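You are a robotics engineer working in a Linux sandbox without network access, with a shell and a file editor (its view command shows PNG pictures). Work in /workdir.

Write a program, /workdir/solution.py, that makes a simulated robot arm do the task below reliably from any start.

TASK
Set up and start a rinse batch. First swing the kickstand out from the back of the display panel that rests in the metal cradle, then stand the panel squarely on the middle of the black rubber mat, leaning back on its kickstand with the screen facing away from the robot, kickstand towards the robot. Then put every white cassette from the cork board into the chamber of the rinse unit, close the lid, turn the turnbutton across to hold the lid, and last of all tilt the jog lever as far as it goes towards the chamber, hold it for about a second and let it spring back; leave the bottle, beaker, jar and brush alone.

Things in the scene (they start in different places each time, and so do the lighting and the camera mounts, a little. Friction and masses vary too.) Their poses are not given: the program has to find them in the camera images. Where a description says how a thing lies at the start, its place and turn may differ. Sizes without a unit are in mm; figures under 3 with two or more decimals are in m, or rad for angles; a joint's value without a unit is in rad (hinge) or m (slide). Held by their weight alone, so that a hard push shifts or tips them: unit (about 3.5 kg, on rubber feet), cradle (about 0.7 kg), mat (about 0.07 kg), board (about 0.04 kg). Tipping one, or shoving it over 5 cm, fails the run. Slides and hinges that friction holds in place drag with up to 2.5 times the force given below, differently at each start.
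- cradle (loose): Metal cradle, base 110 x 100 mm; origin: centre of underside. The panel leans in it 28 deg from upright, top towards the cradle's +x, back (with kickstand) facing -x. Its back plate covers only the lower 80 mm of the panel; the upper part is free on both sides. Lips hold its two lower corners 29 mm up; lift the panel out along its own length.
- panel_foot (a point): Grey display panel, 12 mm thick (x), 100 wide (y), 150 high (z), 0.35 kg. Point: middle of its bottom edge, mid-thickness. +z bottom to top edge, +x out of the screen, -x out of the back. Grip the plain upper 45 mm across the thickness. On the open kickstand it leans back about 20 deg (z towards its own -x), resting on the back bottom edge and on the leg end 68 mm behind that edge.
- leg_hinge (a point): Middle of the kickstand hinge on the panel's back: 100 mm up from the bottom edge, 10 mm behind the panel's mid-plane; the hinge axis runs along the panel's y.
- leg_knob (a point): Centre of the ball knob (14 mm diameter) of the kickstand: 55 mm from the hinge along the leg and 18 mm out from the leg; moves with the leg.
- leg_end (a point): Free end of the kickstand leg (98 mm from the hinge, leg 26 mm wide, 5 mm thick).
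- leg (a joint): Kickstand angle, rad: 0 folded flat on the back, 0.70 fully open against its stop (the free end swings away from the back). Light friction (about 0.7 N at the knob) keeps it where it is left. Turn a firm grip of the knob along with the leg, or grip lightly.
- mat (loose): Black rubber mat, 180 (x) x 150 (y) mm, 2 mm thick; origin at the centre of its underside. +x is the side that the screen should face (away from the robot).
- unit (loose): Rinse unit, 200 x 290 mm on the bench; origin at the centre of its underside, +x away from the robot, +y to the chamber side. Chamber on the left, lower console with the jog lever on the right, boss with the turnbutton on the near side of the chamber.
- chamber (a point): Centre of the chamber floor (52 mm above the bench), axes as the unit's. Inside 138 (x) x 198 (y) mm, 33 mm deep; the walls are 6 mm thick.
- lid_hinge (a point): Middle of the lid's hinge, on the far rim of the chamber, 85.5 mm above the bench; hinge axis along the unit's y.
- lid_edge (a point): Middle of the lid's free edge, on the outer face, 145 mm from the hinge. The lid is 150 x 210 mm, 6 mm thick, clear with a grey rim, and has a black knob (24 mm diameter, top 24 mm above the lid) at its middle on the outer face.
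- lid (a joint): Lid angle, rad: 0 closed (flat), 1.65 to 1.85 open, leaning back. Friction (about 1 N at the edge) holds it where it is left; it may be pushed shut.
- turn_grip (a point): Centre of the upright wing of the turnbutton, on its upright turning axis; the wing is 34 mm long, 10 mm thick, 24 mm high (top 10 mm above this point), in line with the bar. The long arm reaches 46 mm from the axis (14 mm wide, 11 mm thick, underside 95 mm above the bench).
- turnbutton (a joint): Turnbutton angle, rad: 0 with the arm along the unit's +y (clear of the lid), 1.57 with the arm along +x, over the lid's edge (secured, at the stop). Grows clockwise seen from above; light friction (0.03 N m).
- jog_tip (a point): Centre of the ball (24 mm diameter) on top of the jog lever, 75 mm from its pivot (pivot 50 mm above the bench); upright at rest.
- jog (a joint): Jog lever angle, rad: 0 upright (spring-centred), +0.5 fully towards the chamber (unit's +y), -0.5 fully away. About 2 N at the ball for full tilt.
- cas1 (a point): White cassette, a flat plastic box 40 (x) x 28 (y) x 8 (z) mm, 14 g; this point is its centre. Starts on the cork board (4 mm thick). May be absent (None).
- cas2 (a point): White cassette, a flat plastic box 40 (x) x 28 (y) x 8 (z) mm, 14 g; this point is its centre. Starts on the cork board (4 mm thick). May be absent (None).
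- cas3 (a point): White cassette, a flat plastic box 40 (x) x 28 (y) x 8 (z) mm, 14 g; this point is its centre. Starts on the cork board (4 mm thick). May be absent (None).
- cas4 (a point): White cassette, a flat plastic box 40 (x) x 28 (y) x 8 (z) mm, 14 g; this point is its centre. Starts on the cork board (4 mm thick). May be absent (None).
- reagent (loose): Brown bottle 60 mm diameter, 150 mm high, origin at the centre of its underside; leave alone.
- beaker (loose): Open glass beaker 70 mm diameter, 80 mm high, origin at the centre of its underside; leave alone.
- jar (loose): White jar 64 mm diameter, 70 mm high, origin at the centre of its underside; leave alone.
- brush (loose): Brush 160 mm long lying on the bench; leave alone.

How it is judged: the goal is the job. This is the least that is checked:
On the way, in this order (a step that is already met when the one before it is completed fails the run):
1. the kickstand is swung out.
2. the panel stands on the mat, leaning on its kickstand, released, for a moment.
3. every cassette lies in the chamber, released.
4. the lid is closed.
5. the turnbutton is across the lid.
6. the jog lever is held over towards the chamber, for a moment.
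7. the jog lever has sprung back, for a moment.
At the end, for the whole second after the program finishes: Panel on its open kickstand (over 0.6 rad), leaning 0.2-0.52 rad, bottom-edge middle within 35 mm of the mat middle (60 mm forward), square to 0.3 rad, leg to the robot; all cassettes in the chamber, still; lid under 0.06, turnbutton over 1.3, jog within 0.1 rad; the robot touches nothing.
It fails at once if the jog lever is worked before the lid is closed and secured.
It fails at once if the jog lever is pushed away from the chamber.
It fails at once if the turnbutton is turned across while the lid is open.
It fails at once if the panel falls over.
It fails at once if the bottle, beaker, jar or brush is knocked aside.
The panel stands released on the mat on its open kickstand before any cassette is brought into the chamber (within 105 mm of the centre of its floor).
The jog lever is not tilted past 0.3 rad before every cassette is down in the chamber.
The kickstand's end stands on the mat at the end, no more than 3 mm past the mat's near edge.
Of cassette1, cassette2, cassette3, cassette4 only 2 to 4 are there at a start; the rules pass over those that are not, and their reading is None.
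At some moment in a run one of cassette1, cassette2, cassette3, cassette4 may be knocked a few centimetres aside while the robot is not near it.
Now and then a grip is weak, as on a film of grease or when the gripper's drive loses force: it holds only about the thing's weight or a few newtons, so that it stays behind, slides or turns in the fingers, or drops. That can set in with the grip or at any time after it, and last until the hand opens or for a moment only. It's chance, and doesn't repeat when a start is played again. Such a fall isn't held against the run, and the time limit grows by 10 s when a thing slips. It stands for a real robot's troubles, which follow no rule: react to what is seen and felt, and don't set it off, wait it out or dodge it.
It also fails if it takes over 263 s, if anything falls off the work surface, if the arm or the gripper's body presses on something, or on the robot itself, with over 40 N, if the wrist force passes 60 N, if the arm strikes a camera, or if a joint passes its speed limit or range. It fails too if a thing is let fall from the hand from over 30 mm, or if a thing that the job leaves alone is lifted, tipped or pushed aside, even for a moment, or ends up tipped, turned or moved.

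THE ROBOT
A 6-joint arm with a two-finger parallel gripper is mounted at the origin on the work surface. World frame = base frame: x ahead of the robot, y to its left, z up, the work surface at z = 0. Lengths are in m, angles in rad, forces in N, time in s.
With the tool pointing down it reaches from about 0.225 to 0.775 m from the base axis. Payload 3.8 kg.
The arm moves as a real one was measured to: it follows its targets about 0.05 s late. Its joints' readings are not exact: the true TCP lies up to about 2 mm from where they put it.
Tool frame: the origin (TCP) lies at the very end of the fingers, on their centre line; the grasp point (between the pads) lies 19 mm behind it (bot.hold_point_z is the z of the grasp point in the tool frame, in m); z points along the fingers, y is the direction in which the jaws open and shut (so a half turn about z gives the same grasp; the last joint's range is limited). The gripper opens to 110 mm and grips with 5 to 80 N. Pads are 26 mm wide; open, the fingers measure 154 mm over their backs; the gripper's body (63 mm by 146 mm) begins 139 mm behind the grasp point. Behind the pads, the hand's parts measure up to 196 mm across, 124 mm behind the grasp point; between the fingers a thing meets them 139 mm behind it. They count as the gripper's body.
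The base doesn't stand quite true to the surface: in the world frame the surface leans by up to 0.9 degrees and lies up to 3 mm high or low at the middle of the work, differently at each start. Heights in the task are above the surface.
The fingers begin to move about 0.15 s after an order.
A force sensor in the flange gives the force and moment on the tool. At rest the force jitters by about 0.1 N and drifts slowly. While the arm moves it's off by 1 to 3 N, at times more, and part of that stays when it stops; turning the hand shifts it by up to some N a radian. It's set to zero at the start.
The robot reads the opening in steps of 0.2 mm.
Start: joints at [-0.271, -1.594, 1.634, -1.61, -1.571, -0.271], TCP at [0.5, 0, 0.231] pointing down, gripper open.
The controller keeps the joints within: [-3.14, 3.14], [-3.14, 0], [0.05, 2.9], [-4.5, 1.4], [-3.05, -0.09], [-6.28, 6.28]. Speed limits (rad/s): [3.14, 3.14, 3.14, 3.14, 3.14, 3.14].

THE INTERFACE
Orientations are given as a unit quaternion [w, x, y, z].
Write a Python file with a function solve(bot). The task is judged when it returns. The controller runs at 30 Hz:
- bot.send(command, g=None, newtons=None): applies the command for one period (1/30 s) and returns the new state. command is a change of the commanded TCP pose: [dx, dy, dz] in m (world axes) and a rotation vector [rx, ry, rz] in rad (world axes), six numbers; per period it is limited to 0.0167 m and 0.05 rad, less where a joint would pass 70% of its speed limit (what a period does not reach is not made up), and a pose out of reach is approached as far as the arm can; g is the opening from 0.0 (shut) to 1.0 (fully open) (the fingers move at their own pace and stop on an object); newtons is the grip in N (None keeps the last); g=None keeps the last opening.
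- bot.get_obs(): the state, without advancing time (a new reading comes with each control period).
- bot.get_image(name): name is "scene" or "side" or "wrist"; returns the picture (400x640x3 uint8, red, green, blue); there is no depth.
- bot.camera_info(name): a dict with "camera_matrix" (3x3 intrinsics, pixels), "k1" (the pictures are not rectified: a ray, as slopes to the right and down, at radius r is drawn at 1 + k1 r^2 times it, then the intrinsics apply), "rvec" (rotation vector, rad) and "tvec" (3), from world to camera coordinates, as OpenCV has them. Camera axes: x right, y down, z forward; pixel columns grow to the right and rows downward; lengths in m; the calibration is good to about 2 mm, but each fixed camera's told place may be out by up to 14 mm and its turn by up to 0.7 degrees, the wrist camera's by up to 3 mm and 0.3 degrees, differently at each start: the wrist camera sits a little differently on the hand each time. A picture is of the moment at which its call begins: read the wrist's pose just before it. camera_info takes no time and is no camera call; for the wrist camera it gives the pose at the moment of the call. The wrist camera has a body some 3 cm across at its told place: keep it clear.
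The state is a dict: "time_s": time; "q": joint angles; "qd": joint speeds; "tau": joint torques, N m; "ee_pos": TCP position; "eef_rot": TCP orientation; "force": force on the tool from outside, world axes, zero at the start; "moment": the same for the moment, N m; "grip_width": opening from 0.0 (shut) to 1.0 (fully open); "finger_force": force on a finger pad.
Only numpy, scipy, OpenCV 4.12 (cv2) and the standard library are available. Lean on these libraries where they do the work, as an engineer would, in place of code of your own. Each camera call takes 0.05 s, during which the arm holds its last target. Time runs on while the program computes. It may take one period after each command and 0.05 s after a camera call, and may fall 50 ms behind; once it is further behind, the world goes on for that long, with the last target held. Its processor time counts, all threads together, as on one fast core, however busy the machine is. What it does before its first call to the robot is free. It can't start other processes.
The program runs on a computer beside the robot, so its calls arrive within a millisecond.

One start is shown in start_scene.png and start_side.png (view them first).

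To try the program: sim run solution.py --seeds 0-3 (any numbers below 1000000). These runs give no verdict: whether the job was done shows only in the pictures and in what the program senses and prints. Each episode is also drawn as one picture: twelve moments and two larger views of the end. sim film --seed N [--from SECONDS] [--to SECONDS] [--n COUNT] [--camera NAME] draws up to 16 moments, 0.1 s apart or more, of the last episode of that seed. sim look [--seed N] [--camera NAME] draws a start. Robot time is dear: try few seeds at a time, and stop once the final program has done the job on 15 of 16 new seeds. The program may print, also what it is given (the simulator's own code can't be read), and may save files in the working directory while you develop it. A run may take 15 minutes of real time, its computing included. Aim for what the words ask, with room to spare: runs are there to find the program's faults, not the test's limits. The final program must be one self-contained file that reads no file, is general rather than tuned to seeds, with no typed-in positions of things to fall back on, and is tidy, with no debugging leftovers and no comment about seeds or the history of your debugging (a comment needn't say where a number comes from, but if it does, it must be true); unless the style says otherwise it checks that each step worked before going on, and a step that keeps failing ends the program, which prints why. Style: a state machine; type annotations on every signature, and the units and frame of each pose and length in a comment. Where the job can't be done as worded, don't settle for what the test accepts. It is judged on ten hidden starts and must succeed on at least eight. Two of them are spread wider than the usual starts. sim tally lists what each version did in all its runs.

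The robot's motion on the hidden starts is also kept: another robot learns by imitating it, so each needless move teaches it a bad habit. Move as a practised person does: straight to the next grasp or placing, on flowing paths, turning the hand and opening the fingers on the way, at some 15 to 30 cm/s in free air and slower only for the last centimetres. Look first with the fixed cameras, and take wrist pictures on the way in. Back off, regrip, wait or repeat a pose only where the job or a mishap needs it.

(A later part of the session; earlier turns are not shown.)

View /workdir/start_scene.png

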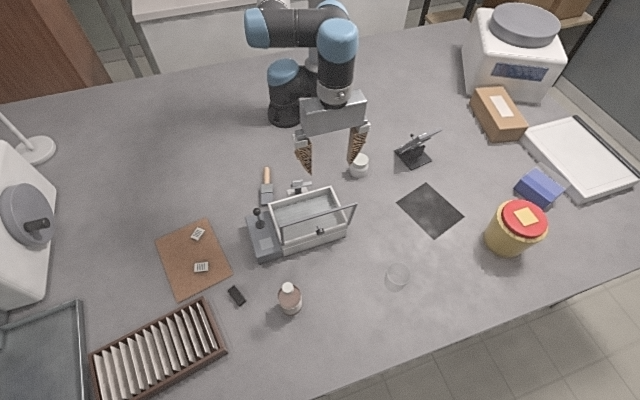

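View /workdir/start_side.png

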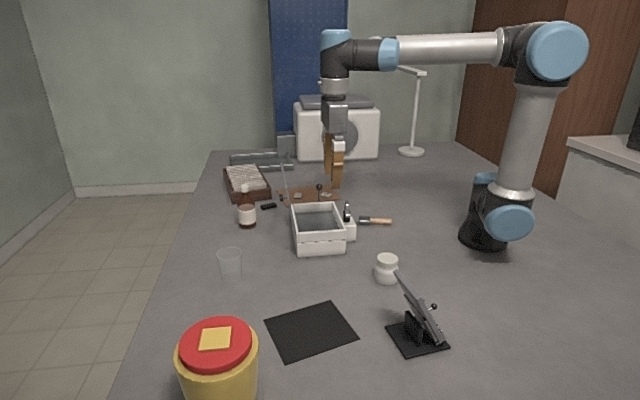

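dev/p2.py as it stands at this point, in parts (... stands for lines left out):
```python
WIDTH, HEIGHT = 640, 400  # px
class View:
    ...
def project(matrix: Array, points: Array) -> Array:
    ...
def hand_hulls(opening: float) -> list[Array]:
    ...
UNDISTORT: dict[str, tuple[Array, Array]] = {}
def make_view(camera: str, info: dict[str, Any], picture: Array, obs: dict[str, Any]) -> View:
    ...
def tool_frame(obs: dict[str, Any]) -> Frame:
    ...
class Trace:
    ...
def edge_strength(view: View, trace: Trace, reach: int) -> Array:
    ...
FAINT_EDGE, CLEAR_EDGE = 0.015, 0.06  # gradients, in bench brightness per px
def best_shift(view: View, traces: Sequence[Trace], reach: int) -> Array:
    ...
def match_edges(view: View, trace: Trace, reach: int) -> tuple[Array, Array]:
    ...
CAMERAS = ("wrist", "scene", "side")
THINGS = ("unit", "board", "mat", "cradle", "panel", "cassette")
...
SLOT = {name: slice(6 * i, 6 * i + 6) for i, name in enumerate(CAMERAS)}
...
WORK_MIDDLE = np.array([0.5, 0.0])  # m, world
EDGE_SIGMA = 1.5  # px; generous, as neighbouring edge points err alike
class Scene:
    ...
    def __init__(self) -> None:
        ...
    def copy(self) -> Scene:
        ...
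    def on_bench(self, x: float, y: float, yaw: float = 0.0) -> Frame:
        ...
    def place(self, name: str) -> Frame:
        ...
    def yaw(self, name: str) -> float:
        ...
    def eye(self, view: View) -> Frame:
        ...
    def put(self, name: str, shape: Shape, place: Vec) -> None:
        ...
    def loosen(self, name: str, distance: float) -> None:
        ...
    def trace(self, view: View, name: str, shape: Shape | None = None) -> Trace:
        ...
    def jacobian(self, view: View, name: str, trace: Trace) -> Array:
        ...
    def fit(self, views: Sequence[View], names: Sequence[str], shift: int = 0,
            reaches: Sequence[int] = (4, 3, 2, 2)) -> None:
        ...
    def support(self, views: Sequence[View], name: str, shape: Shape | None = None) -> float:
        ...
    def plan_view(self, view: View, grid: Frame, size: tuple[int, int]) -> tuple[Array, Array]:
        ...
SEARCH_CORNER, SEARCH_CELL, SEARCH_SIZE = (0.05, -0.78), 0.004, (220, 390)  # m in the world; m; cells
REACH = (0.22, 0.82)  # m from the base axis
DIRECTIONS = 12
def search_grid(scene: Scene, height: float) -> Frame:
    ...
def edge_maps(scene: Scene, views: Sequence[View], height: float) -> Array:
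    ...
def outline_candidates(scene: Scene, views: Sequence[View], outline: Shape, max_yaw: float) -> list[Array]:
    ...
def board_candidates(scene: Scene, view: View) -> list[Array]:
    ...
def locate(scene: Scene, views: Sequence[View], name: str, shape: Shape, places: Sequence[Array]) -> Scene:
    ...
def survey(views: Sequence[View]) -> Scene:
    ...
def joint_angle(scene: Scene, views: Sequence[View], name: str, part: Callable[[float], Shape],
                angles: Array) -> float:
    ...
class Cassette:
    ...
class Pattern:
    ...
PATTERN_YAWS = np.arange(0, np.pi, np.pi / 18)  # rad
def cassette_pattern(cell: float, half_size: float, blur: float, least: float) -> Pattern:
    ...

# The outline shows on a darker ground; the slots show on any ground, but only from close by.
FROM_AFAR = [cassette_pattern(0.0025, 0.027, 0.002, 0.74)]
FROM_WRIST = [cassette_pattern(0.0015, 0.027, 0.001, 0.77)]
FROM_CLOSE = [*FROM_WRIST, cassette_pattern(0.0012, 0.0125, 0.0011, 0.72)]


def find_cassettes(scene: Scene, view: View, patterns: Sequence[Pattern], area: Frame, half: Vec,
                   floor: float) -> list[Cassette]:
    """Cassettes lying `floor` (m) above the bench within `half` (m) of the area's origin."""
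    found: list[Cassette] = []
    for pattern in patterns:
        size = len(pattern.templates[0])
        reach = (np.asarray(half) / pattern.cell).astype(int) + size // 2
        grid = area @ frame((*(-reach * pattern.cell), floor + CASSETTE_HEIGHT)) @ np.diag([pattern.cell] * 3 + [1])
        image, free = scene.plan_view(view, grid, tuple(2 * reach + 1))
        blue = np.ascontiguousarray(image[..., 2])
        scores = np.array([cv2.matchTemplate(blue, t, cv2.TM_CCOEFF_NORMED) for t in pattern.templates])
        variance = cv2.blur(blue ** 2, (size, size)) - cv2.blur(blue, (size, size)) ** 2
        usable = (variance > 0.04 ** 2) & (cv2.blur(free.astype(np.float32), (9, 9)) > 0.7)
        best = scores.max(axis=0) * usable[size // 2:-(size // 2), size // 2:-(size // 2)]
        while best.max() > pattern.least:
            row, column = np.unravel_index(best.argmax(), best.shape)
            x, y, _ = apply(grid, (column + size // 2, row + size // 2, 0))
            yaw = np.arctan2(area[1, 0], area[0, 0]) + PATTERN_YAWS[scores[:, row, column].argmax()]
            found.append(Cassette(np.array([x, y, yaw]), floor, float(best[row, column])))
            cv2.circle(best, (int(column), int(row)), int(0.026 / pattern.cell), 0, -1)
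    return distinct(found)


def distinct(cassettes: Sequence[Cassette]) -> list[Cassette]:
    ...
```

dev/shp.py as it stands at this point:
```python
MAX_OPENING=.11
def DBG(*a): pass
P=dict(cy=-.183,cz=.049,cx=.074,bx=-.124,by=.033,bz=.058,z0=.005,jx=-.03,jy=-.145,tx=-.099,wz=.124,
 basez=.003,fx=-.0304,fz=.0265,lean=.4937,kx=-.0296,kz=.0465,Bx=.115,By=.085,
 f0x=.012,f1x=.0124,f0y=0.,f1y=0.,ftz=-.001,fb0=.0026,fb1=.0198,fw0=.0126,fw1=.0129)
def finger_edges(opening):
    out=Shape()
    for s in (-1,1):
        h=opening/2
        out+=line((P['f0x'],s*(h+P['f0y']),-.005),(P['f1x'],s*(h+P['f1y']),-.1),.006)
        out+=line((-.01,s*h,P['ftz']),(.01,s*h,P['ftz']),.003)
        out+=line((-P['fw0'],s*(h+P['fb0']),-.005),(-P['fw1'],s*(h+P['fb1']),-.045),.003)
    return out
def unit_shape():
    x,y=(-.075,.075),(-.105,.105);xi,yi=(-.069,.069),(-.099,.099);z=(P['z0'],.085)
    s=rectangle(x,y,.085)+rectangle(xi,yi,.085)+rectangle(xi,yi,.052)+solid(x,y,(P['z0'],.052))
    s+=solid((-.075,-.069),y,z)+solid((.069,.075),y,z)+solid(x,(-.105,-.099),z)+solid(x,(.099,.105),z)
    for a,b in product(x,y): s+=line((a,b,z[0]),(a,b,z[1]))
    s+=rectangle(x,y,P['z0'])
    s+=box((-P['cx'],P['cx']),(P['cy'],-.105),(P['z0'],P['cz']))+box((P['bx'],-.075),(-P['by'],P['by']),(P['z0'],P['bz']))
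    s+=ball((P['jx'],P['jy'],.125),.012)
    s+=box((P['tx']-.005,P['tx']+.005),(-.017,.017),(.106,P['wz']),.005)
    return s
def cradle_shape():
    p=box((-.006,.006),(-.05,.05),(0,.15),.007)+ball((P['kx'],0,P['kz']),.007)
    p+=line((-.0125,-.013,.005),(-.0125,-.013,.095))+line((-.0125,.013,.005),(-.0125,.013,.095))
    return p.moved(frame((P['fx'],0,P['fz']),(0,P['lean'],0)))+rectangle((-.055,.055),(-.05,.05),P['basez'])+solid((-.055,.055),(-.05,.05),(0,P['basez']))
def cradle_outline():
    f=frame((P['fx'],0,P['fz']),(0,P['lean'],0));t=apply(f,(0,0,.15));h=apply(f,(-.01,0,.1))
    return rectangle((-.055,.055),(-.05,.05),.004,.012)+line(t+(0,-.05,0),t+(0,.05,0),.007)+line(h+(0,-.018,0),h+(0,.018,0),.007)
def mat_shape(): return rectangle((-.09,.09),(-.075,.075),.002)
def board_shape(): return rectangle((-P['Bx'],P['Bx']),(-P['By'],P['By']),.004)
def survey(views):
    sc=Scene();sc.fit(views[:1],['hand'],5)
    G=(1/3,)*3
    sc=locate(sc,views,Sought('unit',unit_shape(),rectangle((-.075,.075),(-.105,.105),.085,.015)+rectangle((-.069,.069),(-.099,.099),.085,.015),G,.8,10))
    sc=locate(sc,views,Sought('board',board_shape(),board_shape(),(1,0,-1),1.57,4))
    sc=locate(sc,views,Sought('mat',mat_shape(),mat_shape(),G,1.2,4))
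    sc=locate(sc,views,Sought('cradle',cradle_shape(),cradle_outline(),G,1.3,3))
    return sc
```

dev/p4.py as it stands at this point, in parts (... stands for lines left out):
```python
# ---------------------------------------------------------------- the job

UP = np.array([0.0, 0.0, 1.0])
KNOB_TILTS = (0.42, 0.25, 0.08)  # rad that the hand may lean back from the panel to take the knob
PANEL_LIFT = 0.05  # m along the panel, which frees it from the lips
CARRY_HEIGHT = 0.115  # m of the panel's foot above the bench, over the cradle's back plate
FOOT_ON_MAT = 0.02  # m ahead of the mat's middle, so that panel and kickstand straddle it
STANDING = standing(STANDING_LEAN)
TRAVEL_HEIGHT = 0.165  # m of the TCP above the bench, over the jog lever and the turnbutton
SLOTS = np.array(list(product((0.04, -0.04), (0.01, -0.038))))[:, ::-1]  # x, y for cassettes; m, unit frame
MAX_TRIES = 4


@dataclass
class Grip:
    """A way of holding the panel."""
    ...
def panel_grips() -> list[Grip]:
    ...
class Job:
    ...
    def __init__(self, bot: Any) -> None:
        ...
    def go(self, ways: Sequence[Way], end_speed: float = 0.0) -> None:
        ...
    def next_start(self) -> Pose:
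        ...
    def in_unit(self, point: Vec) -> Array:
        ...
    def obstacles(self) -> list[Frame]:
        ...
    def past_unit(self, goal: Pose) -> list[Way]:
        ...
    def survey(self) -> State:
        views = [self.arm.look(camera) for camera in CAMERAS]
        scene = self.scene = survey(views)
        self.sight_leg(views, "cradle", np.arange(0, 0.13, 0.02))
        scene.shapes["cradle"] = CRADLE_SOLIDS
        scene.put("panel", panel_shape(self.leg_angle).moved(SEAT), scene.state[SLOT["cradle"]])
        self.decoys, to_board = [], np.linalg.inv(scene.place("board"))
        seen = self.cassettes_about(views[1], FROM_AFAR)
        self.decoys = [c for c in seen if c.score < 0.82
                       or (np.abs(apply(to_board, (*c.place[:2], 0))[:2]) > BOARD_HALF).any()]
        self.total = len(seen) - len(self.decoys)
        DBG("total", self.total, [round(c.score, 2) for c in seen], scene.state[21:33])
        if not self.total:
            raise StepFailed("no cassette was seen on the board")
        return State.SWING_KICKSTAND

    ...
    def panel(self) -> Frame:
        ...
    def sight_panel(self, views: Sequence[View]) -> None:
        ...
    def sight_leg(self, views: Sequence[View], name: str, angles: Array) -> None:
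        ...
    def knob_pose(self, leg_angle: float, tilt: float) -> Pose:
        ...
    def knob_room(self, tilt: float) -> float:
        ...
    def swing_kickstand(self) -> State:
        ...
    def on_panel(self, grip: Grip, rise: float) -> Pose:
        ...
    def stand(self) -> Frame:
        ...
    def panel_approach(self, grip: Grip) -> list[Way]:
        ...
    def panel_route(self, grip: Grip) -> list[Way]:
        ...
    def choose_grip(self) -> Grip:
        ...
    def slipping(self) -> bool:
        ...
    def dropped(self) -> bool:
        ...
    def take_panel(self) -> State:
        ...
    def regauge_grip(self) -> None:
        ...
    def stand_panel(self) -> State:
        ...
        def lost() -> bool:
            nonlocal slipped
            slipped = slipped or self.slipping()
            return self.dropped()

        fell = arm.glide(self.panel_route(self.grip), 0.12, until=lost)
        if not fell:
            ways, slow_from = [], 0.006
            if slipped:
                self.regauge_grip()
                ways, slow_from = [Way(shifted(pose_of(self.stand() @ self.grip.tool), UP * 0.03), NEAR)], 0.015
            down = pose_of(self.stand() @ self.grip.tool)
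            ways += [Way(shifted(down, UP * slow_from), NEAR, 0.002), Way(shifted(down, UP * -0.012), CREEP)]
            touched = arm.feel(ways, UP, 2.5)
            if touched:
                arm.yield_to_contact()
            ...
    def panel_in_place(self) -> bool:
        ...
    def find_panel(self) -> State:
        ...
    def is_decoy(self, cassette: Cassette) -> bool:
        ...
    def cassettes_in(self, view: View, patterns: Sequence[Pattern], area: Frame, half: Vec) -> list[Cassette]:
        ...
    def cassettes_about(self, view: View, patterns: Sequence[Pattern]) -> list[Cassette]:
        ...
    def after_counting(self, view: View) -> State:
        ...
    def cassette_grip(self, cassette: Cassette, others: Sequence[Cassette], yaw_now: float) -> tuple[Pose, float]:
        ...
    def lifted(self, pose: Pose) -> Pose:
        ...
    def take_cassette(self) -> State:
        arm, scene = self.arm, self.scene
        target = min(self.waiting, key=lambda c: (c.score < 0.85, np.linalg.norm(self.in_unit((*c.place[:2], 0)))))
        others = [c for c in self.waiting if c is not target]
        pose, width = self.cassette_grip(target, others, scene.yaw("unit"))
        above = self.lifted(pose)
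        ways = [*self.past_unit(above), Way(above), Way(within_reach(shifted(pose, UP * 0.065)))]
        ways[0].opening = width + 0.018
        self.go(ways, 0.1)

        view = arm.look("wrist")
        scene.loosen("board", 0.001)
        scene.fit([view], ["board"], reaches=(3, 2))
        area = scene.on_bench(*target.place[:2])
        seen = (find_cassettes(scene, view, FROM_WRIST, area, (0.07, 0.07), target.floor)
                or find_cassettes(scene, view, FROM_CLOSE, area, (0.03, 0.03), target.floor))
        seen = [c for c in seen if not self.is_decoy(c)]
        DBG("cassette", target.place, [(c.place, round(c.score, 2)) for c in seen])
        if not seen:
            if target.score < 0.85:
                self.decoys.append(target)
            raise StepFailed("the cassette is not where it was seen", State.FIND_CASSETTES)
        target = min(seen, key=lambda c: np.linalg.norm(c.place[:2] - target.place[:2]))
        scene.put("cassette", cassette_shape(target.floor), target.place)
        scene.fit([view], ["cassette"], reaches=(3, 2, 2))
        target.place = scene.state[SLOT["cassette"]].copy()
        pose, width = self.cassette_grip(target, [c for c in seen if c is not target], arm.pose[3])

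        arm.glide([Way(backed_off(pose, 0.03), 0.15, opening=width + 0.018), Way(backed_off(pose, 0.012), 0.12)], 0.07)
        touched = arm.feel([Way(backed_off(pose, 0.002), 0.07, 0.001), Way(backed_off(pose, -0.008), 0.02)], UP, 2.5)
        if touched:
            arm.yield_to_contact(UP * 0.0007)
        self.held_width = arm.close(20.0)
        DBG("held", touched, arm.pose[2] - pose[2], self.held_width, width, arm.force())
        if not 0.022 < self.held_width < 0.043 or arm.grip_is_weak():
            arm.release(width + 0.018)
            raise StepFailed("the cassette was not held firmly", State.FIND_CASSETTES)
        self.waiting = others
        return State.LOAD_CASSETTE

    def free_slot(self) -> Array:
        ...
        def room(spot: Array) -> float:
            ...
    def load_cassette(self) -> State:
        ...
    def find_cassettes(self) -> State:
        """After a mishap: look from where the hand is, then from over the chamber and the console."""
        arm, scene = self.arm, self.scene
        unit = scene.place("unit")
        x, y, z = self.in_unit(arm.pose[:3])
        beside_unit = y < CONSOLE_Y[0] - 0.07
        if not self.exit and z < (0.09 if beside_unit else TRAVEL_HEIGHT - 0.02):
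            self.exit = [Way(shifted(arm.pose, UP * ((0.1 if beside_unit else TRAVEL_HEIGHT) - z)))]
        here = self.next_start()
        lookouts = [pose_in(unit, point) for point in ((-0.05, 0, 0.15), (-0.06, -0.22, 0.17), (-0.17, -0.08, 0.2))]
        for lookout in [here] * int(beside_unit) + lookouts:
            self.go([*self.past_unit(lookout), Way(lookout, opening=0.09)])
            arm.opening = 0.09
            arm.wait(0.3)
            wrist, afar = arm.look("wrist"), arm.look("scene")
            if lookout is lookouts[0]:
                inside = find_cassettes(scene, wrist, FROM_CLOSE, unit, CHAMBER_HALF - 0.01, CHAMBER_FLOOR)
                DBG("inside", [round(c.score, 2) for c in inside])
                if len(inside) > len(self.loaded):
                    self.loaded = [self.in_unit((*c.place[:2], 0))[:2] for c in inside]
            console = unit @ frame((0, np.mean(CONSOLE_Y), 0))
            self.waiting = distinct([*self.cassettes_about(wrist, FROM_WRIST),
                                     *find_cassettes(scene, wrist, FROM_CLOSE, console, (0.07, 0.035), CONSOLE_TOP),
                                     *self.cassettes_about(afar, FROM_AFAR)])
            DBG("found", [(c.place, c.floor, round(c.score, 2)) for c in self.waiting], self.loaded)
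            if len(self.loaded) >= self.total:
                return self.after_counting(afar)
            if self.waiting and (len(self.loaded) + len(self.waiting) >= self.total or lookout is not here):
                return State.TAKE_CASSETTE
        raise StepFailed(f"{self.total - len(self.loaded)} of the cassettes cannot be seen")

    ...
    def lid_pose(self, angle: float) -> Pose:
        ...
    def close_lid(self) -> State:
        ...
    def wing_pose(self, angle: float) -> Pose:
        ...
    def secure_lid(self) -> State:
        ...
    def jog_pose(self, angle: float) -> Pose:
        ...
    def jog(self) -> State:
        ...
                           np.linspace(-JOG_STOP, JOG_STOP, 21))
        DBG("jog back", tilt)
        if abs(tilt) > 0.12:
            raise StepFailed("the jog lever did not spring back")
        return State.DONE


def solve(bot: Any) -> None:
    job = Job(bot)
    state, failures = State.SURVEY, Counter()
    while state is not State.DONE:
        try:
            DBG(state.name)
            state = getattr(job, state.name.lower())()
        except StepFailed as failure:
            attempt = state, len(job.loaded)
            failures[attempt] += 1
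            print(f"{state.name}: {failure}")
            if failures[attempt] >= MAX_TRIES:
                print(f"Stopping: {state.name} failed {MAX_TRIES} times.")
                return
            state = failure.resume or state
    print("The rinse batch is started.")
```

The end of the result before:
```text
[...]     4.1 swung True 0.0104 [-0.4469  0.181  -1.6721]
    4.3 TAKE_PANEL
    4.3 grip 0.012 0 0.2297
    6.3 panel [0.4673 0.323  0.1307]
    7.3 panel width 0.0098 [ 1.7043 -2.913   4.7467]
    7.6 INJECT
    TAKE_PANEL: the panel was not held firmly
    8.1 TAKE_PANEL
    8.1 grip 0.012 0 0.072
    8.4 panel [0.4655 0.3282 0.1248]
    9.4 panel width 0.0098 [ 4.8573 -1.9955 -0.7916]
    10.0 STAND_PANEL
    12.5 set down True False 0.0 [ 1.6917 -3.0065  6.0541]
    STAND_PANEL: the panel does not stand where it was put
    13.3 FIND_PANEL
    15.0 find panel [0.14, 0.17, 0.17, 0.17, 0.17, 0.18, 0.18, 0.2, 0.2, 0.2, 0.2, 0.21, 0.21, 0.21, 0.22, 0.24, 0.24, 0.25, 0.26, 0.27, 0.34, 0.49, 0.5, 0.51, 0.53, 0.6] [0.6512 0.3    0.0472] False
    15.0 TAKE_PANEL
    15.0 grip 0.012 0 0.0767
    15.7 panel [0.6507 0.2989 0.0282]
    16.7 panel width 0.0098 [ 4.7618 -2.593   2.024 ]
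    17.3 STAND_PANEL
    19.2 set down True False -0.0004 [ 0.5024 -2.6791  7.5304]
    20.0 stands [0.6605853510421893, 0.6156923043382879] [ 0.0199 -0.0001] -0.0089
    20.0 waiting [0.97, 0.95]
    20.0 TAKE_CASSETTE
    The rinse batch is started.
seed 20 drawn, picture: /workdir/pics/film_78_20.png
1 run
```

```bash
cd /workdir; python3 - <<'E'
import re
s=''.join(open(f'dev/{n}.py').read() for n in ('p1','p1b','p2','p3','p4'))
s=re.sub(r'(?m)^ *DBG\(.*\)\n','',s)
s=re.sub(r'(?<![.\w])(?<!def )find_cassettes\(','detect_cassettes(',s).replace("def find_cassettes(scene","def detect_cassettes(scene")
s=s.replace("def survey(views","def locate_all(views").replace("self.scene = survey(views)","self.scene = locate_all(views)")
s=s.replace('''    state, failures = State.SURVEY, Counter()
''','''    steps = {State.SURVEY: job.survey, State.SWING_KICKSTAND: job.swing_kickstand,
             State.TAKE_PANEL: job.take_panel, State.STAND_PANEL: job.stand_panel,
             State.FIND_PANEL: job.find_panel, State.TAKE_CASSETTE: job.take_cassette,
             State.LOAD_CASSETTE: job.load_cassette, State.FIND_CASSETTES: job.find_cassettes,
             State.CLOSE_LID: job.close_lid, State.SECURE_LID: job.secure_lid, State.JOG: job.jog}
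    state, failures = State.SURVEY, Counter()
''').replace("getattr(job, state.name.lower())()","steps[state]()")
s=s.replace('''def solve(bot: Any) -> None:
''','''def solve(bot: Any) -> None:
    """Run the states in turn; one that fails MAX_TRIES times (for each cassette) ends the job."""
''').replace('print(f"Stopping: {state.name} failed {MAX_TRIES} times.")','print(f"Stopping: {state.name} failed {MAX_TRIES} times, last because {failure}.")')
s=s.replace('''            touched = arm.feel(ways, UP, 2.5)
            if touched:
''','''            if arm.feel(ways, UP, 2.5):
''').replace('''        touched = arm.feel([Way(backed_off(pose, 0.002), 0.07, 0.001), Way(backed_off(pose, -0.008), 0.02)], UP, 2.5)
        if touched:
''','''        if arm.feel([Way(backed_off(pose, 0.002), 0.07, 0.001), Way(backed_off(pose, -0.008), 0.02)], UP, 2.5):
''').replace("        x, y, z = self.in_unit(arm.pose[:3])\n        beside","        _, y, z = self.in_unit(arm.pose[:3])\n        beside")
s=s.replace("SLOTS = np.array(list(product((0.04, -0.04), (0.01, -0.038))))[:, ::-1]  # x, y for cassettes; m, unit frame","SLOTS = np.array([(0.01, 0.04), (-0.038, 0.04), (0.01, -0.04), (-0.038, -0.04)])  # for cassettes; m, unit frame")
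s=s.replace("STANDING = standing(STANDING_LEAN)\n","STANDING = standing(STANDING_LEAN)  # the standing panel's frame in its thing frame\n")
open('solution.py','w').write(s)
import ast
t=ast.parse(s)
for n in ast.walk(t):
    if isinstance(n,ast.FunctionDef) and (n.returns is None or any(a.annotation is None and a.arg!='self' for a in n.args.args)): print('unannotated',n.name)
for w in set(re.findall(r'\b[A-Z][A-Z_]{2,}\b',s))|{n.name for n in ast.walk(t) if isinstance(n,ast.FunctionDef)}:
    if len(re.findall(r'\b'+w+r'\b',s))<2: print('unused',w)
print([(i+1,len(l)) for i,l in enumerate(s.split('\n')) if len(l)>120],s.count('\n'))
E
sed -n 1,720p solution.py
```

```text
unused TM_CCOEFF_NORMED
unused MORPH_OPEN
unused RETR_EXTERNAL
unused INTER_NEAREST
unused CHAIN_APPROX_SIMPLE
unused __add__
unused INTER_AREA
[] 1472
"""Set up and start a rinse batch: kickstand, panel, cassettes, lid, turnbutton, jog lever.

Units are m, rad, N and s; px marks pixels. Frames:
  world   the robot's base: x ahead, y left, z up.
  tool    origin at the fingertips (TCP), z along the fingers, y along the jaws' travel.
  thing   origin on the bench under the thing's middle (for the unit: under the chamber's
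          middle), z along the bench's normal, x and y as in the task's description.
  panel   origin at the middle of its bottom edge, x out of the screen, z to the top edge.
A Frame is a 4x4 transform, into the world unless its comment says otherwise. A Pose is the tool's
[x, y, z, yaw, pitch, roll] in the world (ZYX angles; all zero is pointing down as at the start).

Things are found by fitting edge models to the pictures. One Kalman filter holds their places, the
bench's plane and the errors of the camera mounts, so that every picture improves all of them.
"""
from __future__ import annotations

from collections import Counter
from dataclasses import dataclass, field
from enum import Enum, auto
from itertools import product
from typing import Any, Callable, Sequence

import cv2
import numpy as np
from scipy.ndimage import gaussian_filter1d, maximum_filter
from scipy.spatial.transform import Rotation

cv2.setNumThreads(1)

Array = np.ndarray
Frame = np.ndarray
Pose = np.ndarray
Vec = Sequence[float] | np.ndarray


class State(Enum):
    SURVEY = auto()
    SWING_KICKSTAND = auto()
    TAKE_PANEL = auto()
    STAND_PANEL = auto()
    FIND_PANEL = auto()
    TAKE_CASSETTE = auto()
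    LOAD_CASSETTE = auto()
    FIND_CASSETTES = auto()
    CLOSE_LID = auto()
    SECURE_LID = auto()
    JOG = auto()
    DONE = auto()


class StepFailed(Exception):
    """A step did not have the intended result; `resume` is the state to go on in, if not the same."""

    def __init__(self, reason: str, resume: State | None = None) -> None:
        super().__init__(reason)
        self.resume = resume


# ---------------------------------------------------------------- geometry

def frame(origin: Vec = (0, 0, 0), rotvec: Vec = (0, 0, 0)) -> Frame:
    """Transform from an origin (m) and a rotation vector (rad), both in the parent frame."""
    out = np.eye(4)
    out[:3, :3] = cv2.Rodrigues(np.array(rotvec, float))[0]
    out[:3, 3] = origin
    return out


def apply(tf: Frame, points: Vec) -> Array:
    """Points (m) taken from the transform's own frame into its parent's."""
    return np.asarray(points, float) @ tf[:3, :3].T + tf[:3, 3]


def unit_vector(v: Array) -> Array:
    return v / np.maximum(np.linalg.norm(v, axis=-1, keepdims=True), 1e-12)


def wrap(angle: float, period: float) -> float:
    """The equivalent angle (rad) nearest to zero."""
    return (angle + period / 2) % period - period / 2


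# ---------------------------------------------------------------- edge models

@dataclass
class Shape:
    """Edges, balls and sight-blocking boxes of a thing; m, in the thing's frame."""
    points: Array = field(default_factory=lambda: np.zeros((0, 3)))
    tangents: Array = field(default_factory=lambda: np.zeros((0, 3)))
    # For each point, the RGB mix that is higher to the left of the edge; zero where that varies.
    contrasts: Array = field(default_factory=lambda: np.zeros((0, 3)))
    balls: list[tuple[Array, float]] = field(default_factory=list)  # centre, radius
    solids: list[Frame] = field(default_factory=list)  # each maps the cube [-1, 1]^3 onto a box

    def __add__(self, other: Shape) -> Shape:
        return Shape(np.vstack([self.points, other.points]), np.vstack([self.tangents, other.tangents]),
                     np.vstack([self.contrasts, other.contrasts]),
                     self.balls + other.balls, self.solids + other.solids)

    def moved(self, tf: Frame) -> Shape:
        return Shape(apply(tf, self.points), self.tangents @ tf[:3, :3].T, self.contrasts,
                     [(apply(tf, c), r) for c, r in self.balls], [tf @ s for s in self.solids])


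def line(a: Vec, b: Vec, pitch: float = 0.01, contrast: Vec = (0, 0, 0)) -> Shape:
    """Straight edge from a to b, sampled every `pitch` (all m)."""
    span = np.subtract(b, a)
    count = max(int(round(np.linalg.norm(span) / pitch)), 1)
    along = (np.arange(count)[:, None] + 0.5) / count
    return Shape(np.asarray(a) + along * span, np.tile(unit_vector(span), (count, 1)), np.tile(contrast, (count, 1)))


def rectangle(x: Vec, y: Vec, z: float, pitch: float = 0.01, inside: Vec = (0, 0, 0)) -> Shape:
    """Level outline over the ranges x and y at height z (all m); the RGB mix `inside` is higher inside."""
    corners = [(x[0], y[0], z), (x[1], y[0], z), (x[1], y[1], z), (x[0], y[1], z)]
    return sum((line(corners[i - 1], corners[i], pitch, inside) for i in range(4)), Shape())


def solid(x: Vec, y: Vec, z: Vec) -> Shape:
    """Box (ranges in m) that hides what lies behind it; shrunk so as not to hide its own edges."""
    ranges = np.array([x, y, z], float)
    tf = np.diag([*(np.ptp(ranges, axis=1) / 2 - 0.0003), 1.0])
    tf[:3, 3] = ranges.mean(axis=1)
    return Shape(solids=[tf])


def box(x: Vec, y: Vec, z: Vec, pitch: float = 0.01) -> Shape:
    """Solid box (ranges in m) with its twelve edges."""
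    uprights = (line((a, b, z[0]), (a, b, z[1]), pitch) for a, b in product(x, y))
    return sum(uprights, solid(x, y, z) + rectangle(x, y, z[0], pitch) + rectangle(x, y, z[1], pitch))


def ball(centre: Vec, radius: float) -> Shape:
    return Shape(balls=[(np.array(centre, float), radius)])


def in_sight(points: Array, eye: Array, solids: Sequence[Frame]) -> Array:
    """For each point, whether its line to `eye` misses all the solids; all in one frame, m."""
    to_cube = np.linalg.inv(np.reshape(solids, (-1, 4, 4)))
    start = to_cube[:, :3, :3] @ points.T + to_cube[:, :3, 3:]
    ray = to_cube[:, :3] @ np.append(eye, 1.0)[:, None] - start + 1e-12
    low, high = (-1 - start) / ray, (1 - start) / ray
    enter, leave = np.minimum(low, high).max(axis=1), np.maximum(low, high).min(axis=1)
    return ~((enter < leave) & (leave > 0) & (enter < 1)).any(axis=0)


def visible_edges(shape: Shape, eye: Array, others: Sequence[Frame]) -> Shape:
    """The edges, balls' outlines included, that no solid hides from `eye`; all in one frame, m."""
    edges = Shape(shape.points, shape.tangents, shape.contrasts)
    around = np.linspace(0, 2 * np.pi, 20, endpoint=False)[:, None]
    for centre, radius in shape.balls:
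        sight = unit_vector(centre - eye)
        u = unit_vector(np.cross(sight, (0.3, 1.0, 0.1)))
        v = np.cross(sight, u)
        outward, along = np.cos(around) * u + np.sin(around) * v, np.cos(around) * v - np.sin(around) * u
        edges += Shape(centre + radius * outward, along, np.zeros_like(along))
    seen = in_sight(edges.points, eye, [*shape.solids, *others])
    return Shape(edges.points[seen], edges.tangents[seen], edges.contrasts[seen])


# ---------------------------------------------------------------- the things (m, rad; own frames)

BRIGHT, CORK = np.ones(3) / 3, np.array([1.0, 0.0, -1.0])  # RGB mixes

MAX_OPENING = 0.110
PAD_HALF_WIDTH = 0.013
PAD_MIDDLE = 0.019  # behind the fingertips

CHAMBER_HALF = np.array([0.069, 0.099])
CHAMBER_FLOOR, RIM_TOP, LID_TOP, CONSOLE_TOP = 0.052, 0.085, 0.0915, 0.049
CHAMBER_X, CHAMBER_Y = (-0.069, 0.069), (-0.099, 0.099)
TUB_X, TUB_Y = (-0.075, 0.075), (-0.105, 0.105)
CONSOLE_X, CONSOLE_Y = (-0.074, 0.074), (-0.183, -0.105)
LID_HINGE = np.array([0.072, 0.0, 0.0855])
WING_TOP, WING_THICKNESS = np.array([-0.0978, 0.0, 0.124]), 0.01  # on the turnbutton's axis
JOG_PIVOT, JOG_LENGTH, JOG_RADIUS, JOG_STOP = np.array([-0.03, -0.145, 0.05]), 0.075, 0.012, 0.5
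RIM = rectangle(TUB_X, TUB_Y, RIM_TOP, inside=BRIGHT) + rectangle(CHAMBER_X, CHAMBER_Y, RIM_TOP, inside=-BRIGHT)

BOARD_HALF, BOARD_TOP = np.array([0.115, 0.085]), 0.004
BOARD = rectangle((-0.115, 0.115), (-0.085, 0.085), BOARD_TOP, inside=CORK)
MAT_TOP = 0.002
MAT = rectangle((-0.09, 0.09), (-0.075, 0.075), MAT_TOP, inside=-BRIGHT)
CASSETTE_HALF, CASSETTE_HEIGHT = np.array([0.02, 0.014]), 0.008

PANEL_HEIGHT, PANEL_WIDTH, PANEL_THICKNESS = 0.15, 0.1, 0.012
LEG_HINGE, LEG_OPEN = np.array([-0.01, 0.0, 0.1]), 0.70  # panel frame
KNOB = np.array([-0.018, 0.0, -0.055])  # from the hinge, with the leg folded
SEAT = frame((-0.030, 0.0, 0.0265), (0, 0.49, 0))  # the panel's frame in the cradle's
STANDING_LEAN = 0.345
CRADLE_BASE = rectangle((-0.055, 0.055), (-0.05, 0.05), 0.003)
CRADLE_SOLIDS = (solid((-0.055, 0.055), (-0.05, 0.05), (0, 0.003))
                 + solid((0.006, 0.012), (-0.045, 0.045), (0, 0.08)).moved(SEAT))


def finger_edges(opening: float) -> Shape:
    """The fingers' edges that the wrist camera sees against the bench; m, tool frame."""
    edges = Shape()
    for side in (-1, 1):
        y = side * opening / 2
        edges += line((0.012, y, -0.005), (0.0124, y, -0.1), 0.006)
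        edges += line((-0.01, y, -0.001), (0.01, y, -0.001), 0.003)
        edges += line((-0.0126, y + side * 0.0026, -0.005), (-0.0129, y + side * 0.0198, -0.045), 0.003)
    return edges


def jog_ball(angle: float) -> Array:
    """Centre of the jog lever's ball (m, unit frame) at a tilt (rad) towards the chamber."""
    return JOG_PIVOT + JOG_LENGTH * np.array([0, np.sin(angle), np.cos(angle)])


def unit_shape() -> Shape:
    """The unit without its lid and turnbutton."""
    z = (0.005, RIM_TOP)
    shape = RIM + rectangle(TUB_X, TUB_Y, z[0]) + rectangle(CHAMBER_X, CHAMBER_Y, CHAMBER_FLOOR)
    shape += solid(TUB_X, TUB_Y, (z[0], CHAMBER_FLOOR))
    for side in (-1, 1):
        shape += solid((side * 0.069, side * 0.075), TUB_Y, z) + solid(TUB_X, (side * 0.099, side * 0.105), z)
    for x, y in product(TUB_X, TUB_Y):
        shape += line((x, y, z[0]), (x, y, z[1]))
    shape += box(CONSOLE_X, CONSOLE_Y, (z[0], CONSOLE_TOP)) + ball(jog_ball(0.0), JOG_RADIUS)
    return shape + box((-0.124, -0.075), (-0.033, 0.033), (z[0], 0.058))


UNIT = unit_shape()
# What stands up from the unit: the lid at any open angle, the jog lever and the turnbutton.
UNIT_FITTINGS = (solid((0.07, 0.125), TUB_Y, (RIM_TOP, 0.233))
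                 + solid((-0.042, -0.018), (-0.157, -0.133), (CONSOLE_TOP, 0.137))
                 + solid((-0.11, -0.08), (-0.02, 0.046), (0.058, 0.124)))


def leg_frame(angle: float) -> Frame:
    """The kickstand's frame in the panel's, at an opening angle (rad)."""
    return frame(LEG_HINGE, (0, angle, 0))


LEG = (ball(KNOB, 0.007) + line((-0.0025, -0.013, -0.098), (-0.0025, 0.013, -0.098), 0.006)
       + line((-0.0025, -0.013, -0.006), (-0.0025, -0.013, -0.098))
       + line((-0.0025, 0.013, -0.006), (-0.0025, 0.013, -0.098)))
SLAB = box((-0.006, 0.006), (-0.05, 0.05), (0, PANEL_HEIGHT), 0.007)


def panel_shape(leg_angle: float) -> Shape:
    return SLAB + LEG.moved(leg_frame(leg_angle))


def standing(lean: float) -> Frame:
    """The panel's frame when it leans back (rad) on its rear edge on the mat, in a thing frame."""
    return frame((-0.006, 0, MAT_TOP), (0, -lean, 0)) @ frame((0.006, 0, 0))


def cradle_outline() -> Shape:
    """Level edges of the loaded cradle: its base, the panel's top and the kickstand's hinge."""
    top = line((0, -0.05, PANEL_HEIGHT), (0, 0.05, PANEL_HEIGHT), 0.007)
    hinge = line(LEG_HINGE - (0, 0.018, 0), LEG_HINGE + (0, 0.018, 0), 0.007)
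    return CRADLE_BASE + (top + hinge).moved(SEAT)


def cassette_shape(floor: float) -> Shape:
    """A cassette that lies `floor` (m) above the bench, with its top edges."""
    x, y, top = (-0.02, 0.02), (-0.014, 0.014), floor + CASSETTE_HEIGHT
    return solid(x, y, (floor, top)) + rectangle(x, y, top, 0.003)


# ---------------------------------------------------------------- pictures

WIDTH, HEIGHT = 640, 400  # px


@dataclass
class View:
    """One picture with its lens distortion taken out."""
    camera: str
    image: Array  # RGB, float, scaled so that the bench is about 1
    matrix: Array  # intrinsics, px
    told: Frame  # the camera's told place in the world
    tool: Frame  # the tool in the world
    opening: float  # of the jaws, m
    free: Array  # False where the hand is in the way or the picture ends


def project(matrix: Array, points: Array) -> Array:
    """Pixels of points given in m in the camera's frame."""
    return points[:, :2] / np.maximum(points[:, 2:], 0.01) * matrix[0, 0] + matrix[:2, 2]


def hand_hulls(opening: float) -> list[Array]:
    """Corners of convex bodies round each finger, its holder and the palm; m, tool frame."""
    hulls = [np.array(list(product((-0.034, 0.034), (-0.1, 0.1), (-0.166, -0.19))))]
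    for side in (-1, 1):
        finger = [(0.0, 0.002), (0.004, 0.002), (0.026, -0.06), (0.03, -0.125), (0.0, -0.125)]
        holder = list(product((0.0, 0.048), (-0.125, -0.16)))
        for profile, half_width in ((finger, 0.015), (holder, 0.022)):
            hulls.append(np.array([(x, side * (opening / 2 + y), z)
                                   for x in (-half_width, half_width) for y, z in profile]))
    return hulls


UNDISTORT: dict[str, tuple[Array, Array]] = {}


def make_view(camera: str, info: dict[str, Any], picture: Array, obs: dict[str, Any]) -> View:
    matrix = np.asarray(info["camera_matrix"], float)
    if camera not in UNDISTORT:
        UNDISTORT[camera] = cv2.initUndistortRectifyMap(
            matrix, np.array([info["k1"], 0, 0, 0]), None, matrix, (WIDTH, HEIGHT), cv2.CV_16SC2)
    image = cv2.remap(picture, *UNDISTORT[camera], cv2.INTER_LINEAR, borderMode=cv2.BORDER_REPLICATE)
    bench_level = np.median(image[100:340:8, 120:520:8])
    image = cv2.GaussianBlur(image.astype(np.float32) / np.float32(bench_level), (3, 3), 0.6)
    to_camera = frame(np.ravel(info["tvec"]), np.ravel(info["rvec"]))
    tool, opening = tool_frame(obs), obs["grip_width"] * MAX_OPENING
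    free = np.zeros((HEIGHT, WIDTH), np.uint8)
    free[6:-6, 6:-6] = 1
    for hull in hand_hulls(opening):
        outline = cv2.convexHull(project(matrix, apply(to_camera @ tool, hull)).astype(np.int32))
        cv2.fillConvexPoly(free, outline, 0)
        cv2.polylines(free, [outline], True, 0, 9)
    return View(camera, image, matrix, np.linalg.inv(to_camera), tool, opening, free > 0)


def tool_frame(obs: dict[str, Any]) -> Frame:
    return frame(obs["ee_pos"], Rotation.from_quat(obs["eef_rot"], scalar_first=True).as_rotvec())


@dataclass
class Trace:
    """A shape's visible edge points in one view."""
    points: Array  # m, world
    in_camera: Array  # m, camera frame
    pixels: Array
    normals: Array  # unit vectors to the left of the edge, in the picture
    contrasts: Array


def edge_strength(view: View, trace: Trace, reach: int) -> Array:
    """Colour gradient across each edge point, at every px from -reach to reach along its normal."""
    steps = np.arange(-reach - 1, reach + 2)[None, :, None]
< truncated lines 345-451 >
...      normals = unit_vector(ahead - pixels)[:, ::-1] * (1, -1)
        column, row = np.clip(pixels, 0, (WIDTH - 1, HEIGHT - 1)).astype(int).T
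        keep = view.free[row, column] | (name == "hand")
        return Trace(apply(place, edges.points[keep]), in_camera[keep], pixels[keep], normals[keep],
                     edges.contrasts[keep])

    def jacobian(self, view: View, name: str, trace: Trace) -> Array:
        """How far (px) each edge point moves along its normal per unit of each state entry."""
        p = trace.in_camera
        pull = np.column_stack([trace.normals, -(trace.normals * p[:, :2]).sum(axis=1) / p[:, 2]])
        pull *= view.matrix[0, 0] / p[:, 2:]
        out = np.zeros((len(p), len(self.state)))
        out[:, SLOT[view.camera]] = np.hstack([-pull, np.cross(pull, p)])
        if name != "hand":
            pull = pull @ self.eye(view)[:3, :3].T
            arm = trace.points - self.place(name)[:3, 3]
            out[:, SLOT[name]] = np.column_stack([pull[:, :2], np.cross(arm, pull)[:, 2]])
            slopes = pull[:, 2:] * (trace.points[:, :2] - WORK_MIDDLE) - pull[:, :2] * arm[:, 2:]
            out[:, SLOT["bench"]] = np.column_stack([pull[:, 2], slopes])
        return out

    def fit(self, views: Sequence[View], names: Sequence[str], shift: int = 0,
            reaches: Sequence[int] = (4, 3, 2, 2)) -> None:
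        """Update on the things' edges; they may lie `shift` px off, then `reaches` px, in turn."""
        prior, prior_information = self.state.copy(), np.linalg.inv(self.covariance)
        for reach in reaches:
            information, gradient = prior_information.copy(), prior_information @ (prior - self.state)
            for view in views:
                traces = {name: self.trace(view, name) for name in names}
                traces = {name: trace for name, trace in traces.items() if len(trace.pixels) >= 8}
                offset = best_shift(view, list(traces.values()), shift) if shift and traces else np.zeros(2)
                for name, trace in traces.items():
                    trace.pixels += offset
                    miss, trust = match_edges(view, trace, reach)
                    weight = trust / (1 + (miss / (0.3 * reach)) ** 2) / EDGE_SIGMA ** 2
                    jacobian = self.jacobian(view, name, trace)
                    information += jacobian.T @ (jacobian * weight[:, None])
                    gradient += jacobian.T @ (weight * (miss + trace.normals @ offset))
            self.state += np.linalg.solve(information, gradient)
            shift = 0
        self.covariance = np.linalg.inv(information)

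    def support(self, views: Sequence[View], name: str, shape: Shape | None = None) -> float:
        """Share (0..1) of the expected edge points that lie on an edge in the pictures."""
        hits = [np.zeros(5)]
        for view in views:
            trace = self.trace(view, name, shape)
            if len(trace.pixels):
                miss, trust = match_edges(view, trace, 2)
                hits.append(np.sqrt(trust) * np.exp(-(miss / 1.2) ** 2))
        return float(np.concatenate(hits).mean())

    def plan_view(self, view: View, grid: Frame, size: tuple[int, int]) -> tuple[Array, Array]:
        """The picture and its free mask on a plane; `grid` takes (column, row, 0) to the world."""
        homography = view.matrix @ np.linalg.solve(self.eye(view), grid)[:3, [0, 1, 3]]
        image = cv2.warpPerspective(view.image, homography, size, borderMode=cv2.BORDER_REPLICATE,
                                    flags=cv2.INTER_LINEAR | cv2.WARP_INVERSE_MAP)
        free = cv2.warpPerspective(view.free.view(np.uint8), homography, size,
                                   flags=cv2.INTER_NEAREST | cv2.WARP_INVERSE_MAP)
        return image, free


# ---------------------------------------------------------------- searching the bench

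SEARCH_CORNER, SEARCH_CELL, SEARCH_SIZE = (0.05, -0.78), 0.004, (220, 390)  # m in the world; m; cells
REACH = (0.22, 0.82)  # m from the base axis
DIRECTIONS = 12


def search_grid(scene: Scene, height: float) -> Frame:
    """Takes the search maps' (column, row, 0) to the world, `height` (m) above the bench."""
    return scene.on_bench(*SEARCH_CORNER) @ frame((0, 0, height)) @ np.diag([SEARCH_CELL] * 3 + [1])


def edge_maps(scene: Scene, views: Sequence[View], height: float) -> Array:
    """Edge evidence on the plane `height` (m) above the bench, one map for each edge direction."""
    grid = search_grid(scene, height)
    maps = np.zeros((DIRECTIONS, *SEARCH_SIZE[::-1]), np.float32)
    for view in views:
        image, free = scene.plan_view(view, grid, SEARCH_SIZE)
        grey = cv2.cvtColor(image, cv2.COLOR_RGB2GRAY)
        dx, dy = (cv2.Sobel(grey, cv2.CV_32F, *order, scale=1 / 8) * free for order in ((1, 0), (0, 1)))
        for i, angle in enumerate(np.arange(DIRECTIONS) * np.pi / DIRECTIONS):
            c, s = float(np.cos(angle)), float(np.sin(angle))
            across = np.abs(c * dy - s * dx) - 1.5 * np.abs(c * dx + s * dy)
            maps[i] += np.clip(across / (1.5 * CLEAR_EDGE), 0, 1)
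    return np.array([cv2.GaussianBlur(m, (5, 5), 0.9) for m in maps])


def outline_candidates(scene: Scene, views: Sequence[View], outline: Shape, max_yaw: float) -> list[Array]:
    """Places (world x, y in m, yaw in rad) that suit a level outline, in reach and vacant."""
    heights = outline.points[:, 2]
    maps = {h: edge_maps(scene, views, h) for h in set(heights)}
    margin = int(np.linalg.norm(outline.points[:, :2], axis=1).max() / SEARCH_CELL) + 1
    columns, rows = np.subtract(SEARCH_SIZE, 2 * margin)
    yaws = np.arange(-max_yaw, max_yaw, 0.06)
    score = np.zeros((len(yaws), rows, columns), np.float32)
    for plane, yaw in zip(score, yaws):
        turned = outline.moved(frame(rotvec=(0, 0, yaw)))
        cells = np.rint(turned.points[:, :2] / SEARCH_CELL).astype(int) + margin
        angles = np.arctan2(turned.tangents[:, 1], turned.tangents[:, 0])
        directions = np.rint(angles * DIRECTIONS / np.pi).astype(int) % DIRECTIONS
        for (column, row), direction, height in zip(cells, directions, heights):
            plane += maps[height][direction, row:row + rows, column:column + columns]
    row, column = np.indices((rows, columns)) + margin
    radius = np.hypot(SEARCH_CORNER[0] + column * SEARCH_CELL, SEARCH_CORNER[1] + row * SEARCH_CELL)
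    best = score.max(axis=0) * ((radius > REACH[0]) & (radius < REACH[1]))
    for other in scene.shapes:
        centre = (scene.place(other)[:2, 3] - SEARCH_CORNER) / SEARCH_CELL - margin
        cv2.circle(best, centre.astype(int).tolist(), int((0.15 if other == "unit" else 0.1) / SEARCH_CELL), 0, -1)
    peaks = np.argwhere(best == maximum_filter(best, 7))
    peaks = peaks[np.argsort(-best[tuple(peaks.T)])[:3]]
    return [np.array([*(SEARCH_CORNER + (peak[::-1] + margin) * SEARCH_CELL),
                      yaws[score[:, peak[0], peak[1]].argmax()]]) for peak in peaks]


def board_candidates(scene: Scene, view: View) -> list[Array]:
    """Places (world x, y in m, yaw in rad) of cork-coloured patches, nearest the board's size first."""
    image, free = scene.plan_view(view, search_grid(scene, BOARD_TOP), SEARCH_SIZE)
    red, green, blue = cv2.split(cv2.blur(image, (3, 3)))
    cork = ((red - blue > 0.2 * red) & (red > 1.08 * green) & (red > 0.6)).astype(np.uint8) & free
    cork = cv2.morphologyEx(cork, cv2.MORPH_OPEN, np.ones((3, 3), np.uint8))
    patches = []
    for contour in cv2.findContours(cork, cv2.RETR_EXTERNAL, cv2.CHAIN_APPROX_SIMPLE)[0]:
        centre, sides, degrees = cv2.minAreaRect(contour)
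        misfit = np.abs(np.sort(sides)[::-1] * SEARCH_CELL - 2 * BOARD_HALF).sum()
        yaw = wrap(np.radians(degrees + (90 if sides[0] < sides[1] else 0)), np.pi)
        patches.append((misfit, np.array([*(SEARCH_CORNER + np.multiply(centre, SEARCH_CELL)), yaw])))
    return [place for _, place in sorted(patches, key=lambda patch: patch[0])[:2]]


def locate(scene: Scene, views: Sequence[View], name: str, shape: Shape, places: Sequence[Array]) -> Scene:
    """The scene with one more thing, fitted from the best of `places` (world x, y in m, yaw in rad)."""
    best_support, best = 0.0, scene
    for place in places:
        trial = scene.copy()
        trial.put(name, shape, place)
        trial.fit(views, [name], shift=3)
        support = trial.support(views, name)
        if support > best_support + 0.05:
            best_support, best = support, trial
    if best_support < 0.3:
        raise StepFailed(f"the {name} was not found in the pictures")
    return best


def locate_all(views: Sequence[View]) -> Scene:
    """Find the unit, board, mat and cradle; `views` are in the order of CAMERAS."""
    wrist, overhead, side = views
    scene = Scene()
    scene.fit([wrist], ["hand"], shift=5)
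    # The told camera places disagree, so things are first found in one picture alone,
    # and the other two pictures are then lined up with all of them at once.
    scene = locate(scene, [overhead], "board", BOARD, board_candidates(scene, overhead))
    scene = locate(scene, [overhead], "unit", UNIT, outline_candidates(scene, [overhead], RIM, 0.8))
    scene = locate(scene, [overhead], "mat", MAT, outline_candidates(scene, [overhead], MAT, 1.2))
    scene.fit([wrist], list(scene.shapes), shift=28, reaches=(6, 4, 3, 2))
    scene.fit([side], list(scene.shapes), shift=20, reaches=(6, 4, 3, 2))
    loaded_cradle = CRADLE_BASE + CRADLE_SOLIDS + panel_shape(0.0).moved(SEAT)
    scene = locate(scene, views, "cradle", loaded_cradle, outline_candidates(scene, views, cradle_outline(), 1.3))
    scene.covariance = Scene().covariance  # the same pictures once more, all together
    scene.fit([wrist], ["hand"])
    scene.fit(views, list(scene.shapes), reaches=(6, 4, 3, 2))
    return scene


def joint_angle(scene: Scene, views: Sequence[View], name: str, part: Callable[[float], Shape],
                angles: Array) -> float:
    """The one of `angles` (rad) at which a thing's moving part best matches the pictures."""
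    support = [scene.support(views, name, part(angle)) for angle in angles]
    return float(angles[gaussian_filter1d(support, 0.7).argmax()])


@dataclass
class Cassette:
    place: Array  # world x, y (m) and yaw (rad)
    floor: float  # height (m) above the bench of what it lies on
    score: float  # correlation with the template


@dataclass
class Pattern:
    """Top views of a cassette at every 10 degrees of yaw."""
    cell: float  # m per px
    least: float  # correlation that counts as a find
    templates: list[Array]


PATTERN_YAWS = np.arange(0, np.pi, np.pi / 18)  # rad


def cassette_pattern(cell: float, half_size: float, blur: float, least: float) -> Pattern:
    """Square templates reaching `half_size` from the cassette's middle, blurred by `blur` (all m)."""
    size = 2 * int(half_size / cell) + 1
    x, y = np.meshgrid(*[(np.arange(4 * size) - (4 * size - 1) / 2) * cell / 4] * 2)
    templates = []
    for yaw in PATTERN_YAWS:
        u, v = x * np.cos(yaw) + y * np.sin(yaw), y * np.cos(yaw) - x * np.sin(yaw)
        body = (np.abs(u) < CASSETTE_HALF[0]) & (np.abs(v) < CASSETTE_HALF[1])
        slots = (np.abs(u) < 0.012) & (np.abs(v) < 0.01) & (np.abs(wrap(u, 0.005)) < 0.001)
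        fine = cv2.GaussianBlur((body & ~slots).astype(np.float32), (0, 0), 4 * blur / cell)
        templates.append(cv2.resize(fine, (size, size), interpolation=cv2.INTER_AREA))
    return Pattern(cell, least, templates)


# The outline shows on a darker ground; the slots show on any ground, but only from close by.
FROM_AFAR = [cassette_pattern(0.0025, 0.027, 0.002, 0.74)]
FROM_WRIST = [cassette_pattern(0.0015, 0.027, 0.001, 0.77)]
FROM_CLOSE = [*FROM_WRIST, cassette_pattern(0.0012, 0.0125, 0.0011, 0.72)]


def detect_cassettes(scene: Scene, view: View, patterns: Sequence[Pattern], area: Frame, half: Vec,
                   floor: float) -> list[Cassette]:
    """Cassettes lying `floor` (m) above the bench within `half` (m) of the area's origin."""
    found: list[Cassette] = []
    for pattern in patterns:
        size = len(pattern.templates[0])
        reach = (np.asarray(half) / pattern.cell).astype(int) + size // 2
        grid = area @ frame((*(-reach * pattern.cell), floor + CASSETTE_HEIGHT)) @ np.diag([pattern.cell] * 3 + [1])
        image, free = scene.plan_view(view, grid, tuple(2 * reach + 1))
        blue = np.ascontiguousarray(image[..., 2])
        scores = np.array([cv2.matchTemplate(blue, t, cv2.TM_CCOEFF_NORMED) for t in pattern.templates])
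        variance = cv2.blur(blue ** 2, (size, size)) - cv2.blur(blue, (size, size)) ** 2
        usable = (variance > 0.04 ** 2) & (cv2.blur(free.astype(np.float32), (9, 9)) > 0.7)
        best = scores.max(axis=0) * usable[size // 2:-(size // 2), size // 2:-(size // 2)]
        while best.max() > pattern.least:
            row, column = np.unravel_index(best.argmax(), best.shape)
            x, y, _ = apply(grid, (column + size // 2, row + size // 2, 0))
            yaw = np.arctan2(area[1, 0], area[0, 0]) + PATTERN_YAWS[scores[:, row, column].argmax()]
            found.append(Cassette(np.array([x, y, yaw]), floor, float(best[row, column])))
            cv2.circle(best, (int(column), int(row)), int(0.026 / pattern.cell), 0, -1)
    return distinct(found)


def distinct(cassettes: Sequence[Cassette]) -> list[Cassette]:
    """The cassettes without the later sightings of the same one."""
    return [c for i, c in enumerate(cassettes)
            if all(np.linalg.norm(c.place[:2] - earlier.place[:2]) > 0.02 for earlier in cassettes[:i])]


# ---------------------------------------------------------------- the arm

PERIOD = 1 / 30
DOWN = np.diag([-1.0, 1.0, -1.0])  # the tool's axes at zero yaw, pitch and roll
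FAST, NEAR, CREEP = 0.28, 0.08, 0.015  # m/s: in free air, for the last centimetres, into contact
ACCELERATION = 0.8  # m/s^2
TURN_RADIUS = 0.22  # m of path that one rad of turning counts for
JOINT_RATE = 1.6  # rad/s
FORCE_LIMIT = 30.0  # N
STRAIGHTEST_ELBOW, TIGHTEST_ELBOW = 0.3, 2.55  # rad


def pose_of(tool: Frame) -> Pose:
    return np.concatenate([tool[:3, 3], Rotation.from_matrix(tool[:3, :3] @ DOWN).as_euler("ZYX")])


def rotations(poses: Array) -> Array:
    """The tool's axes in the world, for one pose or many."""
    return Rotation.from_euler("ZYX", poses[..., 3:]).as_matrix() @ DOWN


def frame_of(pose: Pose) -> Frame:
    tool = frame(pose[:3])
    tool[:3, :3] = rotations(pose)
    return tool


def pose_in(place: Frame, point: Vec, yaw: float = 0.0, pitch: float = 0.0) -> Pose:
    """Pose with the TCP at `point` (m), turned (rad) from pointing down, all in the frame `place`."""
    return pose_of(place @ frame_of(np.array([*point, yaw, pitch, 0.0])))


def shifted(pose: Pose, offset: Vec) -> Pose:
    """The pose moved by `offset` (m, world)."""
    return pose + np.concatenate([offset, np.zeros(3)])


def backed_off(pose: Pose, distance: float) -> Pose:
```

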